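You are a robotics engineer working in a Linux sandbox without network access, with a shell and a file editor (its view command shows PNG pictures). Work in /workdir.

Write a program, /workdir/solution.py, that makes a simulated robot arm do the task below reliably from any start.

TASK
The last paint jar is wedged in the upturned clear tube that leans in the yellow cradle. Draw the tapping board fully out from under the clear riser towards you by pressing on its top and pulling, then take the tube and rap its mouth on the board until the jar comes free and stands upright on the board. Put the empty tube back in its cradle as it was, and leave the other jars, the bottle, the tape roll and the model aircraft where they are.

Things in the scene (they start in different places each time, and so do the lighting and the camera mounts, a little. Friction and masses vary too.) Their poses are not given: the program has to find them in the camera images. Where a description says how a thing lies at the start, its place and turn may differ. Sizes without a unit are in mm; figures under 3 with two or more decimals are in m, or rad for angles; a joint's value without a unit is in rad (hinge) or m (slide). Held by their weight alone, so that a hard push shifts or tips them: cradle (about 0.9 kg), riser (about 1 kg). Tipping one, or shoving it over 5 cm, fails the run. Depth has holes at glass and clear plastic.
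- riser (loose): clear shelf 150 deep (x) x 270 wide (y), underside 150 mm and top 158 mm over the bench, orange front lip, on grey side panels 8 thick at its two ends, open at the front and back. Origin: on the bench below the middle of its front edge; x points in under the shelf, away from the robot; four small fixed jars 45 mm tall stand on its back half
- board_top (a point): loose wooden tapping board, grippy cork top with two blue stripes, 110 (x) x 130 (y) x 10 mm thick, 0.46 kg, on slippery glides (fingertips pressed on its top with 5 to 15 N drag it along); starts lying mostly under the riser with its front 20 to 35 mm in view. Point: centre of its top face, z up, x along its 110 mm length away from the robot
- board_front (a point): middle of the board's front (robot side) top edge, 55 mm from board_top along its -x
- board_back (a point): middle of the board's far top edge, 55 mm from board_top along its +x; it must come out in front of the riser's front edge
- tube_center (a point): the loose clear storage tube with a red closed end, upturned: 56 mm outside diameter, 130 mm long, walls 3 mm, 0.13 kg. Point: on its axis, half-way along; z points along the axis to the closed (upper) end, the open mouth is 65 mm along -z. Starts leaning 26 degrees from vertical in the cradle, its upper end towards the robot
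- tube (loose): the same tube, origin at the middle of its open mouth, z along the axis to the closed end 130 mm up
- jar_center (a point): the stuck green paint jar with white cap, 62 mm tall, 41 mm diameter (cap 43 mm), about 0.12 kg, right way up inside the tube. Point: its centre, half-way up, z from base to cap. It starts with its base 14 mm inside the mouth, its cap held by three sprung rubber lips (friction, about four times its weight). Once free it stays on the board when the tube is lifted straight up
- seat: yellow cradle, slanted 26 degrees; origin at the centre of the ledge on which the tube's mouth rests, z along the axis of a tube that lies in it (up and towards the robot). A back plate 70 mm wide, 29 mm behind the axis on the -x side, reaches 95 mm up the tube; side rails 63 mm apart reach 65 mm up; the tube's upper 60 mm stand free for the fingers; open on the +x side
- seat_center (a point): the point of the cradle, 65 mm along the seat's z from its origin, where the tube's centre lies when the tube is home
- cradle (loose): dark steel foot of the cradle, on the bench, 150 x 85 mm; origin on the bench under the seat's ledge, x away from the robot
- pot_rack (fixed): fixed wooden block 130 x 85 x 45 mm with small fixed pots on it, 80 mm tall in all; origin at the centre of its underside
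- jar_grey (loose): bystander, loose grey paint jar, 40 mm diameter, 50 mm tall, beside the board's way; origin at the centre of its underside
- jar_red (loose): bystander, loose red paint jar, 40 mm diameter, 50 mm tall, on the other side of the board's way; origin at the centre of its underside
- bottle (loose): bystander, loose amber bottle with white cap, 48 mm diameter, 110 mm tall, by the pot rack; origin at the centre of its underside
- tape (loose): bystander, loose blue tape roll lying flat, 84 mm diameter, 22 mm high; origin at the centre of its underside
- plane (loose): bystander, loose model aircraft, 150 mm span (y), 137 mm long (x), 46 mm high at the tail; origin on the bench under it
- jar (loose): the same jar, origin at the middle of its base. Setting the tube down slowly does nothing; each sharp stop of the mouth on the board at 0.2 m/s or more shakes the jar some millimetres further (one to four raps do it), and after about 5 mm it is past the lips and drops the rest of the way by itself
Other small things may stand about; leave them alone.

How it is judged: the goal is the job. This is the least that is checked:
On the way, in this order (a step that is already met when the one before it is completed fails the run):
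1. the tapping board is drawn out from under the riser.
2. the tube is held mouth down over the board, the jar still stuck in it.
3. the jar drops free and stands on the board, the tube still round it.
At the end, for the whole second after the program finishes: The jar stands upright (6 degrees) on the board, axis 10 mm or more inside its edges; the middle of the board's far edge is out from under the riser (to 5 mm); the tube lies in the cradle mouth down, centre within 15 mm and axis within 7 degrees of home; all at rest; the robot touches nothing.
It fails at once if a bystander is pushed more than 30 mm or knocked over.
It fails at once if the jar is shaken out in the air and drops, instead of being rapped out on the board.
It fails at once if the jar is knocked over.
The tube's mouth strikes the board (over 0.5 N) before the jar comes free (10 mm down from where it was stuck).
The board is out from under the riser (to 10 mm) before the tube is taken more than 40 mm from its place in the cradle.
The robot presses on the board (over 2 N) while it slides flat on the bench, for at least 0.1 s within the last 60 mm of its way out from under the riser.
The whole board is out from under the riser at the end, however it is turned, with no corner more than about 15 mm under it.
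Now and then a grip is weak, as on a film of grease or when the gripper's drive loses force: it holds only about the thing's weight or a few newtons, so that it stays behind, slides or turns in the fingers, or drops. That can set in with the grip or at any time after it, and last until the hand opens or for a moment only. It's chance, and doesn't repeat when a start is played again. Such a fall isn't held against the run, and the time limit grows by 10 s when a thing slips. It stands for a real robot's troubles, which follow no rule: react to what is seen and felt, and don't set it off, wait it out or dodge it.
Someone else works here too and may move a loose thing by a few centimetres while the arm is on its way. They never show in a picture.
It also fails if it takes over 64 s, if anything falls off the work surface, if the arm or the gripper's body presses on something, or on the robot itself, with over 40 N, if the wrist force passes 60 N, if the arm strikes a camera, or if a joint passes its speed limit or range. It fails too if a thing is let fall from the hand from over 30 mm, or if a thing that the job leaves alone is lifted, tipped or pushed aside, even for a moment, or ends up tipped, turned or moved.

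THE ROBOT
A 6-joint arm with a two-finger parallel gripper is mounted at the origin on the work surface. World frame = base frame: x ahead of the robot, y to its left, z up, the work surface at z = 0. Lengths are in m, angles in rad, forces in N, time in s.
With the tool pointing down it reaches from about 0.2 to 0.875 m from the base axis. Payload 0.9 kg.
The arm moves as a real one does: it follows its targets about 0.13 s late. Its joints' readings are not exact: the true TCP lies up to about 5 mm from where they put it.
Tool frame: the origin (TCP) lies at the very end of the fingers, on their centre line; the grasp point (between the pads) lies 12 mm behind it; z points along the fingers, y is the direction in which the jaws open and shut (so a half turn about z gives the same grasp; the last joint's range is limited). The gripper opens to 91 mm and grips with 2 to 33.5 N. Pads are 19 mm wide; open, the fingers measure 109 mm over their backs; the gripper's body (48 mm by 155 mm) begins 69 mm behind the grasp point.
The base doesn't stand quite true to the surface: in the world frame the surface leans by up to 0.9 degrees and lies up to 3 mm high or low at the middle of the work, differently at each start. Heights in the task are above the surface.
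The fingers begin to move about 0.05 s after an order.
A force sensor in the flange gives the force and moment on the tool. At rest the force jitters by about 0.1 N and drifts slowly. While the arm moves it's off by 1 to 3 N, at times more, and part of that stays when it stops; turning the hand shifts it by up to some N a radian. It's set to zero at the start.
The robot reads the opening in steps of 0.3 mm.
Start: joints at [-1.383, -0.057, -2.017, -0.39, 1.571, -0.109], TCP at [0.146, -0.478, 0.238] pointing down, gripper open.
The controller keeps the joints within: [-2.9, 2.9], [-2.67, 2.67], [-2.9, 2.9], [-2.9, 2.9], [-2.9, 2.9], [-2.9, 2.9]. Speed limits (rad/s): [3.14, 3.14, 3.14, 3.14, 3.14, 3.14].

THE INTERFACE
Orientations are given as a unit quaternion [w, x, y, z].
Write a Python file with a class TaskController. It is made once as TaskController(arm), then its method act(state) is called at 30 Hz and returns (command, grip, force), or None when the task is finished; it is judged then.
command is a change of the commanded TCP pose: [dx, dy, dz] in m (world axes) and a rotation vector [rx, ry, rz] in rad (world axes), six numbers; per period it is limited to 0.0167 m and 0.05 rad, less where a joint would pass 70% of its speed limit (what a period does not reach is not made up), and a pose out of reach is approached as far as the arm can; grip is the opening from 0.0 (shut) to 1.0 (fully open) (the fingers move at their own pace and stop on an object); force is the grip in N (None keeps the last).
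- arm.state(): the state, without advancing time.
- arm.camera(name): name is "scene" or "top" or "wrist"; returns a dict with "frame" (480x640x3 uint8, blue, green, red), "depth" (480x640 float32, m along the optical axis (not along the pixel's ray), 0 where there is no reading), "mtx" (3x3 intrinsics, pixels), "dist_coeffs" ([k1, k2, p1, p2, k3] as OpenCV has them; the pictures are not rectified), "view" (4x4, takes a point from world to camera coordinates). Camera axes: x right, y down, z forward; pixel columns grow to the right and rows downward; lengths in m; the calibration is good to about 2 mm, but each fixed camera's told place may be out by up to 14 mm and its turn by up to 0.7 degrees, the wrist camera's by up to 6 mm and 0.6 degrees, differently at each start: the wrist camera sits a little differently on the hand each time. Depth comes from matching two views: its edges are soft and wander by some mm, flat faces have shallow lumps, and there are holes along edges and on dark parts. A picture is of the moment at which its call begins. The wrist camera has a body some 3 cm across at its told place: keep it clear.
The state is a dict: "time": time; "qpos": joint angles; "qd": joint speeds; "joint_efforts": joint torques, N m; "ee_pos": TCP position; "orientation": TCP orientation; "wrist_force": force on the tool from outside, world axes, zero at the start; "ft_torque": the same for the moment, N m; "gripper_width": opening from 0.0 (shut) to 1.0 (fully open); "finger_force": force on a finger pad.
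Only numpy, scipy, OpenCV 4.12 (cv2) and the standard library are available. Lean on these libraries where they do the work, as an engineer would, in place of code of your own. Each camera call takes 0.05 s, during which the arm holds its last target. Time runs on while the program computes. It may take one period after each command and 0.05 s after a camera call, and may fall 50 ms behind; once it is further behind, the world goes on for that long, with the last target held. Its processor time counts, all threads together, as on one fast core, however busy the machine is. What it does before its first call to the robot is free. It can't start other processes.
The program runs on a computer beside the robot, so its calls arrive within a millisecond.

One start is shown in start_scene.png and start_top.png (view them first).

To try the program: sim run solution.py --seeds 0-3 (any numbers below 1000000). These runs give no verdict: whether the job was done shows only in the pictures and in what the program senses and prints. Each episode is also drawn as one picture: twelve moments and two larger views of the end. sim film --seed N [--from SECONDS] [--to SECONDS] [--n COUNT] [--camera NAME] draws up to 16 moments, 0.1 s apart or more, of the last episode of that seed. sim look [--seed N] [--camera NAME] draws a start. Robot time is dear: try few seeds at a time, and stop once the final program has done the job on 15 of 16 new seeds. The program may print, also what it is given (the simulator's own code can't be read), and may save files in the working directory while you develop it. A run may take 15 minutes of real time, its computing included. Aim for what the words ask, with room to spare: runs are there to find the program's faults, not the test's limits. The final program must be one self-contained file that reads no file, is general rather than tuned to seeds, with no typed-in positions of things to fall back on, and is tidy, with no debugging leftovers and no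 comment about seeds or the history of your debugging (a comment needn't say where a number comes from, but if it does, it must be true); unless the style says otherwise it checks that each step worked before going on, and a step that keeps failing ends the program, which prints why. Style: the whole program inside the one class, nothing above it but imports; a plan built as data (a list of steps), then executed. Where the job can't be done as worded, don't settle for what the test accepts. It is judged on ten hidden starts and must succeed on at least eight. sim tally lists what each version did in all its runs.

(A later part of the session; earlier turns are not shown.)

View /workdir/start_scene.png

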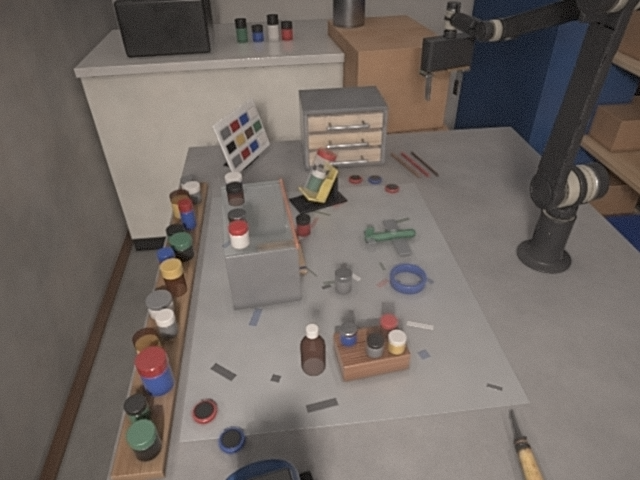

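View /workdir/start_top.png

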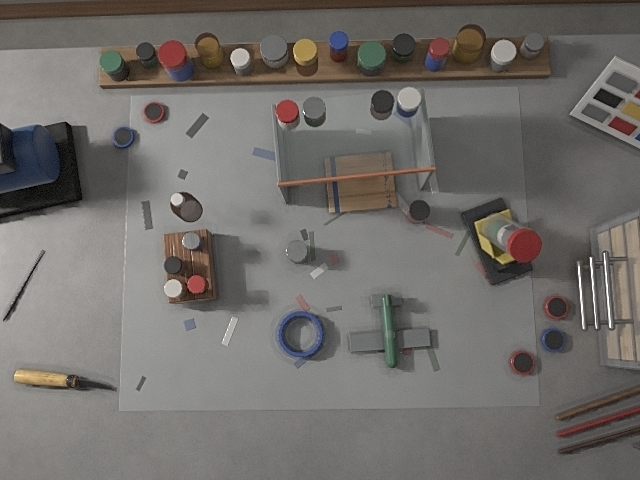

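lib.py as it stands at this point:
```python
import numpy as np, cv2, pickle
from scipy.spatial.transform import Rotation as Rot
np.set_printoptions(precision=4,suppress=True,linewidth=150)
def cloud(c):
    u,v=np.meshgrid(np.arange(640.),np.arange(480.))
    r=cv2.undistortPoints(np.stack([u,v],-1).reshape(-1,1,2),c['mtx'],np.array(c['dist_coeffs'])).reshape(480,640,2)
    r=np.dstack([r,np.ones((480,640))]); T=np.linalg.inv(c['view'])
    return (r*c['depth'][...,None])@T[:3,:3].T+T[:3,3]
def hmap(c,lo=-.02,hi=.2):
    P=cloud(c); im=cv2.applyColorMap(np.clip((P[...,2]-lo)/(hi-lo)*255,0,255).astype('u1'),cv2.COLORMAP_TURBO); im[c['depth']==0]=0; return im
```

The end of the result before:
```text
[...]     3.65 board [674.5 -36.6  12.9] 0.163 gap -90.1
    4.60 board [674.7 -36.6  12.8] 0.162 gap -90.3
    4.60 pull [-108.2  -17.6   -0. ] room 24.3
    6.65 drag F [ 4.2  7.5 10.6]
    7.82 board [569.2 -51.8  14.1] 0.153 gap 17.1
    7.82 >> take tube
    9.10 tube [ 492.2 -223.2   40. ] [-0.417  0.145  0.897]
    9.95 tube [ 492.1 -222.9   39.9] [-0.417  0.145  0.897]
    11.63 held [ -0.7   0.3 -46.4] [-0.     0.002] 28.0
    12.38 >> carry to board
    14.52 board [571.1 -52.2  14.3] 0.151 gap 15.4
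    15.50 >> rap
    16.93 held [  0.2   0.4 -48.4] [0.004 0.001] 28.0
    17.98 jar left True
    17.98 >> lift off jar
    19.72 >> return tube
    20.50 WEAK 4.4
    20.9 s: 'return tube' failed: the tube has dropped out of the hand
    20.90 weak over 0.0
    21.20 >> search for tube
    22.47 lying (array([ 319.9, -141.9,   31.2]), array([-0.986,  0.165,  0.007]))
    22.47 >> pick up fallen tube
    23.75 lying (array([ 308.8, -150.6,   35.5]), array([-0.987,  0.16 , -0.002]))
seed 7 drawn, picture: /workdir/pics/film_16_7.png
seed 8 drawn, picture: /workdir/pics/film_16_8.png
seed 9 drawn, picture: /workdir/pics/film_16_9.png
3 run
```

View /workdir/pics/film_16_9.png

```bash
cd /workdir; sim film --seed 7 --from 20 --to 34 --n 16; sim film --seed 9 --from 23.5 --to 26.3 --n 8; python3 -c "
from lib import *
for i in ('72374','46973'):
  log=pickle.load(open(f'd/{i}/log.pk','rb'))
  for l in log[::10]:
    if l['time']>22: print(round(l['time'],2),l['qpos'].round(2),abs(l['qd']).max().round(1),((l['ee_pos']-l['cp'])*1000).round(0),l['F'].round(1),round(l['gripper_width']*91,1))
"
```

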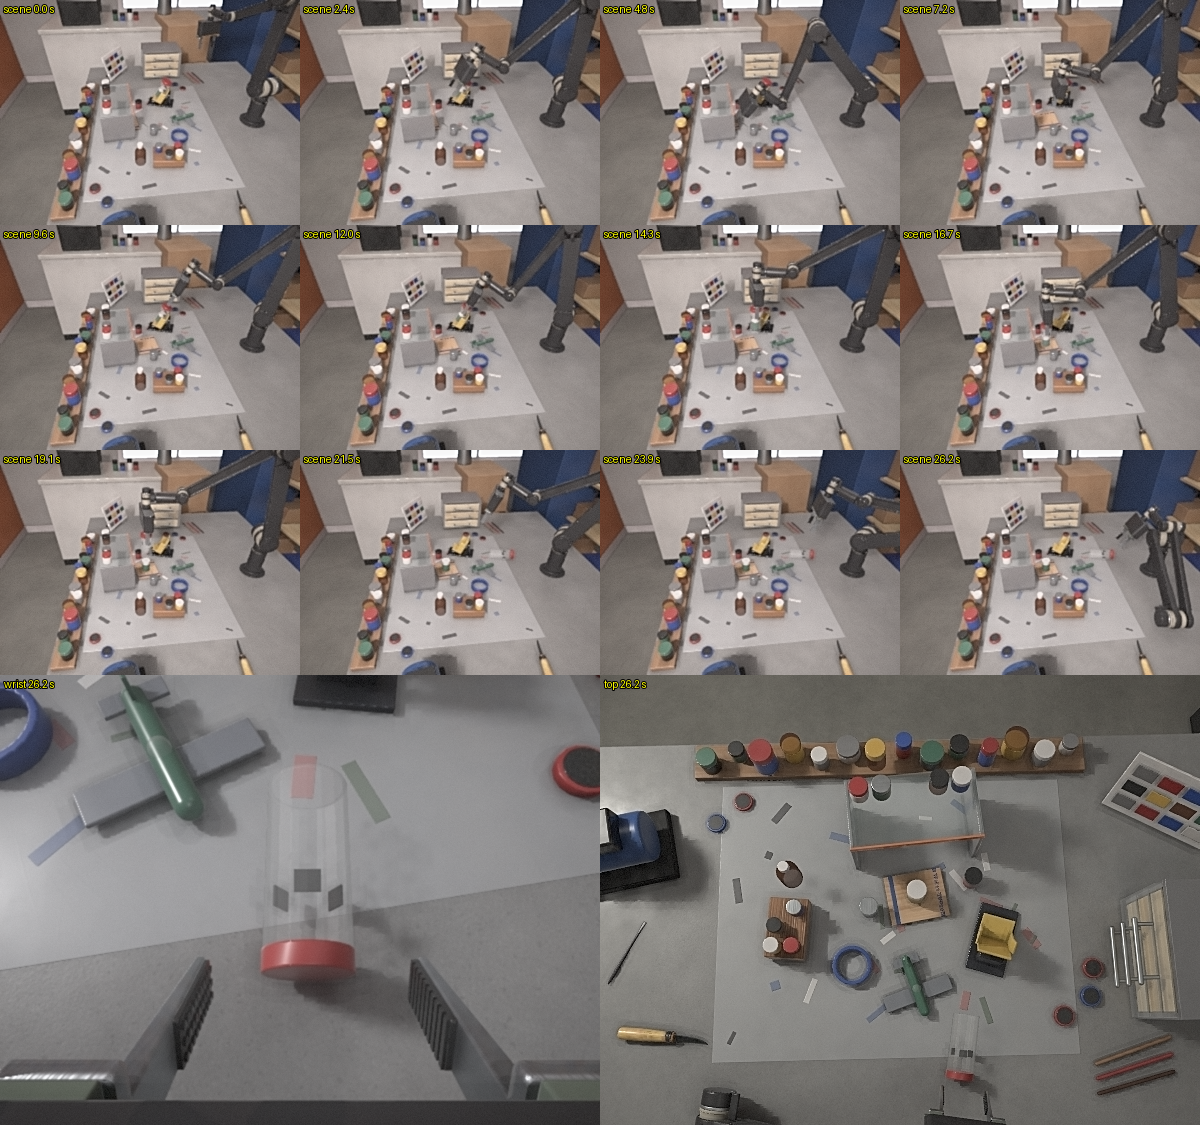

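```text
picture: /workdir/pics/part_0_7.png
picture: /workdir/pics/part_1_9.png
22.23 [ 0.84 -0.36 -2.23 -0.3   1.57  0.15] 0.1 [ 0. -1. -1.] [-2.9 -0.6  0.5] 91.0
22.62 [ 0.84 -0.36 -2.22 -0.29  1.57  0.14] 0.0 [-2.  9.  2.] [-0.2  0.6 -0.6] 91.0
22.95 [ 0.72 -0.52 -2.38 -0.39  1.56  0.14] 0.9 [-8. 48. 11.] [-1.3  1.7 -0.5] 91.0
23.28 [ 0.43 -0.82 -2.63 -0.5   1.55  0.07] 0.8 [-3. 21.  6.] [-0.1  0.5 -2.1] 91.0
23.62 [ 0.35 -0.89 -2.68 -0.52  1.56  0.03] 0.1 [ 0. -0.  1.] [ 0.8  1.6 -1.4] 91.0
24.0 [ 0.35 -0.88 -2.71 -0.58  1.56  0.03] 0.8 [-0. -1. 27.] [-0.6  1.2  0.9] 78.5
24.33 [ 0.38 -0.62 -2.89 -1.17  1.54  0.05] 2.2 [10.  8. 52.] [-0.9 -0.4  1.5] 78.2
24.67 [ 0.41 -0.25 -2.9  -1.6   1.51  0.08] 0.2 [29. 22. 42.] [-0.7  0.3  0.5] 78.2
25.0 [ 0.42 -0.24 -2.9  -1.62  1.51  0.09] 0.2 [2. 2. 7.] [ 0.5 -0.1 -0.1] 78.2
25.33 [ 0.43 -0.02 -2.9  -1.85  1.51  0.09] 1.0 [15. 13. 19.] [ 0.4  1.6 -0.6] 78.2
25.67 [ 0.43  0.35 -2.9  -2.23  1.5   0.09] 1.2 [25. 20. 20.] [0.3 0.4 0.5] 78.2
26.0 [ 0.42  0.74 -2.89 -2.64  1.51  0.09] 1.2 [27. 22. 19.] [ 0.6  0.4 -1. ] 78.2
26.33 [ 0.41  1.01 -2.86 -2.89  1.51  0.08] 0.2 [24. 18.  6.] [ 0.2  0.8 -0.2] 78.2
26.67 [ 0.41  1.02 -2.86 -2.9   1.51  0.08] 0.0 [23. 19.  6.] [1.2 0.1 0.1] 77.5
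27.0 [ 0.41  1.02 -2.86 -2.9   1.51  0.08] 0.0 [24. 16.  6.] [ 0.8  0.5 -0.2] 56.2
27.33 [ 0.41  0.98 -2.87 -2.87  1.52  0.08] 0.8 [ 24.  18. -24.] [-0.5  0.8 -3.4] 56.2
27.67 [ 0.43  0.37 -2.9  -2.28  1.5   0.1 ] 2.2 [ 40.  29. -75.] [ 1.5 -0.1 -2.6] 56.2
28.0 [ 0.44 -0.31 -2.86 -1.56  1.5   0.1 ] 2.0 [ 30.  24. -86.] [-0.8 -0.1 -2.1] 56.2
28.33 [ 0.46 -0.37 -2.59 -0.98  1.49  0.23] 1.3 [ 19.  16. -62.] [-0.4 -0.5 -0.7] 56.2
28.67 [ 0.45 -0.15 -2.26 -0.57  1.55  0.35] 1.2 [ 18.  16. -62.] [-3.4 -0.2 -2.5] 55.1
29.0 [ 0.41  0.1  -1.91 -0.19  1.67  0.42] 1.1 [ 18.  15. -61.] [-3.1 -1.2 -1.6] 55.1
29.33 [ 0.37  0.32 -1.64  0.09  1.8   0.44] 0.3 [ 37.  25. -56.] [-1.9  0.3  0.2] 55.1
29.67 [ 0.37  0.33 -1.62  0.1   1.81  0.44] 0.0 [ 0.  0. -0.] [0. 0. 0.] 55.1
30.0 [ 0.37  0.32 -1.64  0.09  1.81  0.43] 0.2 [11. 12. -3.] [1.7 0.9 0.5] 55.1
30.33 [ 0.34  0.25 -1.73  0.08  1.8   0.41] 0.2 [-2.  3. 13.] [ 0.3 -0.1  1.3] 55.1
30.67 [ 0.32  0.3  -1.75  0.    1.79  0.4 ] 0.2 [-4. -1. 17.] [3.1 0.  2.1] 55.1
31.0 [ 0.32  0.35 -1.75 -0.04  1.79  0.39] 0.0 [ 1. -1.  1.] [ 2.4 -0.5  1.8] 55.1
31.33 [ 0.32  0.35 -1.75 -0.04  1.79  0.39] 0.0 [ 1. -0. -0.] [1.  0.  2.3] 61.9
31.67 [ 0.32  0.35 -1.75 -0.04  1.79  0.39] 0.0 [-0.  1. -0.] [0. 0. 0.] 90.7
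32.0 [ 0.32  0.33 -1.73  0.01  1.79  0.39] 0.5 [ -1.  -0. -41.] [-0.9  0.3 -2.4] 91.0
32.33 [ 0.32  0.26 -1.63  0.17  1.79  0.39] 0.2 [ 1.  0. -4.] [-0.4 -0.1 -0.1] 91.0
32.67 [ 0.32  0.26 -1.62  0.18  1.79  0.39] 0.0 [ 1. -0. -0.] [ 0.  -0.1  0.7] 91.0
33.0 [ 0.34  0.18 -1.72  0.03  1.75  0.43] 1.0 [ 8. -3.  1.] [ 0.8 -0.3  0.5] 91.0
33.33 [ 0.41  0.03 -1.97 -0.36  1.61  0.53] 1.2 [ 8. -1.  2.] [ 2.  -0.6 -1. ] 91.0
33.67 [ 0.5  -0.06 -2.2  -0.77  1.43  0.62] 1.3 [7. 0. 1.] [ 1.1 -1.2 -0.7] 91.0
34.0 [ 0.57 -0.07 -2.32 -1.03  1.3   0.65] 0.2 [1. 1. 2.] [ 2.2 -0.7 -1.2] 91.0
22.23 [-0.83 -0.47 -2.51 -0.78  1.8  -0.64] 0.0 [-1. -2.  0.] [3.  0.2 1.4] 65.3
22.57 [-0.85 -0.48 -2.5  -0.74  1.78 -0.63] 0.5 [20. 22. -5.] [ 1.7  1.  -0.3] 91.0
22.9 [-0.98 -0.46 -2.38 -0.51  1.66 -0.53] 0.7 [26. 27. -5.] [-0.1  0.9 -0.6] 91.0
23.23 [-1.11 -0.37 -2.24 -0.32  1.58 -0.43] 0.3 [ 5.  5. -2.] [-1.   0.2  1. ] 91.0
23.57 [-1.12 -0.35 -2.22 -0.29  1.57 -0.42] 0.0 [-1. -1. -1.] [0. 0. 0.] 91.0
23.95 [-1.1  -0.37 -2.24 -0.31  1.58 -0.47] 0.5 [-13. -19.   4.] [-0.7 -1.3  0.4] 91.0
24.28 [-1.01 -0.44 -2.33 -0.39  1.63 -0.68] 0.7 [-14. -21.   5.] [-0.1 -0.8  0.7] 91.0
24.62 [-0.92 -0.48 -2.4  -0.46  1.71 -0.91] 0.7 [-14. -21.   5.] [ 0.7 -0.4 -0.3] 91.0
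24.95 [-0.84 -0.48 -2.44 -0.5   1.8  -1.14] 0.7 [-12. -19.   5.] [-0.7 -1.2  0.4] 91.0
25.28 [-0.79 -0.46 -2.45 -0.51  1.85 -1.27] 0.0 [-1. -2.  0.] [-0.7 -1.4  0.4] 91.0
25.67 [-0.79 -0.46 -2.45 -0.51  1.86 -1.27] 0.1 [-1. -1. 11.] [0.6 0.5 0.8] 80.9
26.0 [-0.86 -0.35 -2.59 -0.77  2.   -1.33] 1.3 [-1. -3. 36.] [1.9 1.4 1.4] 78.2
26.33 [-0.95 -0.09 -2.71 -1.14  2.15 -1.4 ] 0.4 [-2. -1.  2.] [ 2.8  2.  -0.1] 78.2
26.67 [-0.95 -0.07 -2.71 -1.17  2.16 -1.41] 0.0 [ 0. -0.  1.] [-0.3  0.1  0.6] 78.2
27.0 [-0.95  0.   -2.72 -1.24  2.16 -1.41] 0.5 [ 0.  1. 14.] [-0.7  1.1  0.6] 78.2
27.33 [-0.95  0.19 -2.73 -1.45  2.16 -1.41] 0.6 [ 0.  0. 15.] [0.4 0.5 0.3] 78.2
27.67 [-0.95  0.34 -2.73 -1.59  2.16 -1.41] 0.1 [-1.  1.  0.] [-0.7  0.1  0.7] 78.2
28.0 [-0.95  0.35 -2.73 -1.6   2.16 -1.41] 0.0 [ 0.  1. -0.] [-0.5 -0.3  0.7] 74.8
28.33 [-0.95  0.35 -2.73 -1.6   2.17 -1.41] 0.0 [ 0.  1. -0.] [-0.8 -0.   0.2] 56.2
28.67 [-0.95  0.29 -2.73 -1.54  2.16 -1.41] 0.9 [ -0.   1. -36.] [ 0.2  0.5 -4.1] 56.2
29.0 [-0.94 -0.22 -2.68 -0.97  2.16 -1.41] 1.8 [  1.   0. -52.] [ 1.2  0.3 -1.2] 56.2
29.33 [-0.94 -0.52 -2.51 -0.51  2.16 -1.4 ] 0.7 [  0.   8. -22.] [ 0.9  1.3 -2.4] 56.2
29.67 [-0.83 -0.49 -2.39 -0.47  1.89 -1.14] 0.9 [-2. 13. -2.] [-1.7 -0.3 -2.3] 56.2
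30.0 [-0.72 -0.36 -2.24 -0.35  1.63 -0.87] 0.8 [-1. 14. -2.] [-3.5 -1.3 -1.4] 56.2
30.33 [-0.66 -0.19 -2.05 -0.11  1.46 -0.63] 0.8 [-0. 15. -2.] [-5.1  0.5  0.6] 56.2
30.67 [-0.66  0.01 -1.83  0.16  1.37 -0.43] 0.4 [1. 6. 9.] [-4.1  0.   0.7] 56.2
31.0 [-0.66  0.04 -1.83  0.17  1.36 -0.41] 0.0 [1. 1. 0.] [-5.8  0.5  0.1] 56.2
31.33 [-0.66  0.05 -1.83  0.16  1.36 -0.41] 0.1 [-2. -0. 13.] [ 0.4 -1.   0.6] 56.2
31.67 [-0.65  0.1  -1.87  0.07  1.36 -0.4 ] 0.3 [-5.  0. 17.] [0.4 0.9 0.7] 56.2
32.0 [-0.64  0.17 -1.89 -0.02  1.36 -0.39] 0.3 [-7.  1. 16.] [ 0.6  0.6 -0.2] 56.2
32.33 [-0.63  0.24 -1.9  -0.09  1.36 -0.38] 0.1 [-2. -0.  4.] [0.9 0.  0.4] 56.2
32.67 [-0.63  0.25 -1.9  -0.1   1.36 -0.38] 0.0 [-1. -1. -0.] [-1.3 -0.2  0.2] 56.2
33.0 [-0.63  0.25 -1.9  -0.1   1.36 -0.38] 0.0 [-0. -1. -0.] [-0.7 -0.3  1.2] 88.6
33.33 [-0.63  0.25 -1.9  -0.1   1.36 -0.38] 0.2 [ -1.   0. -21.] [ 0.1  0.3 -1.1] 91.0
33.67 [-0.63  0.17 -1.8   0.07  1.36 -0.38] 0.5 [  0.  -1. -21.] [1.1 0.7 0.4] 91.0
34.0 [-0.63  0.15 -1.77  0.13  1.36 -0.38] 0.0 [-1. -0. -1.] [ 1.3 -0.4 -0.3] 91.0
34.33 [-0.63  0.13 -1.79  0.09  1.37 -0.39] 0.5 [ 5. -1.  0.] [ 0.9  0.4 -0.3] 91.0
34.67 [-0.69 -0.05 -2.02 -0.23  1.48 -0.49] 1.1 [ 7. -1.  1.] [ 2.3  0.3 -1.5] 91.0
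35.0 [-0.79 -0.21 -2.28 -0.62  1.64 -0.59] 1.2 [ 6. -2.  1.] [ 4.1 -0.1 -1.7] 91.0
35.33 [-0.9  -0.28 -2.48 -0.96  1.83 -0.66] 0.5 [ 0. -2. -0.] [ 4.9 -0.6 -2.3] 91.0
```

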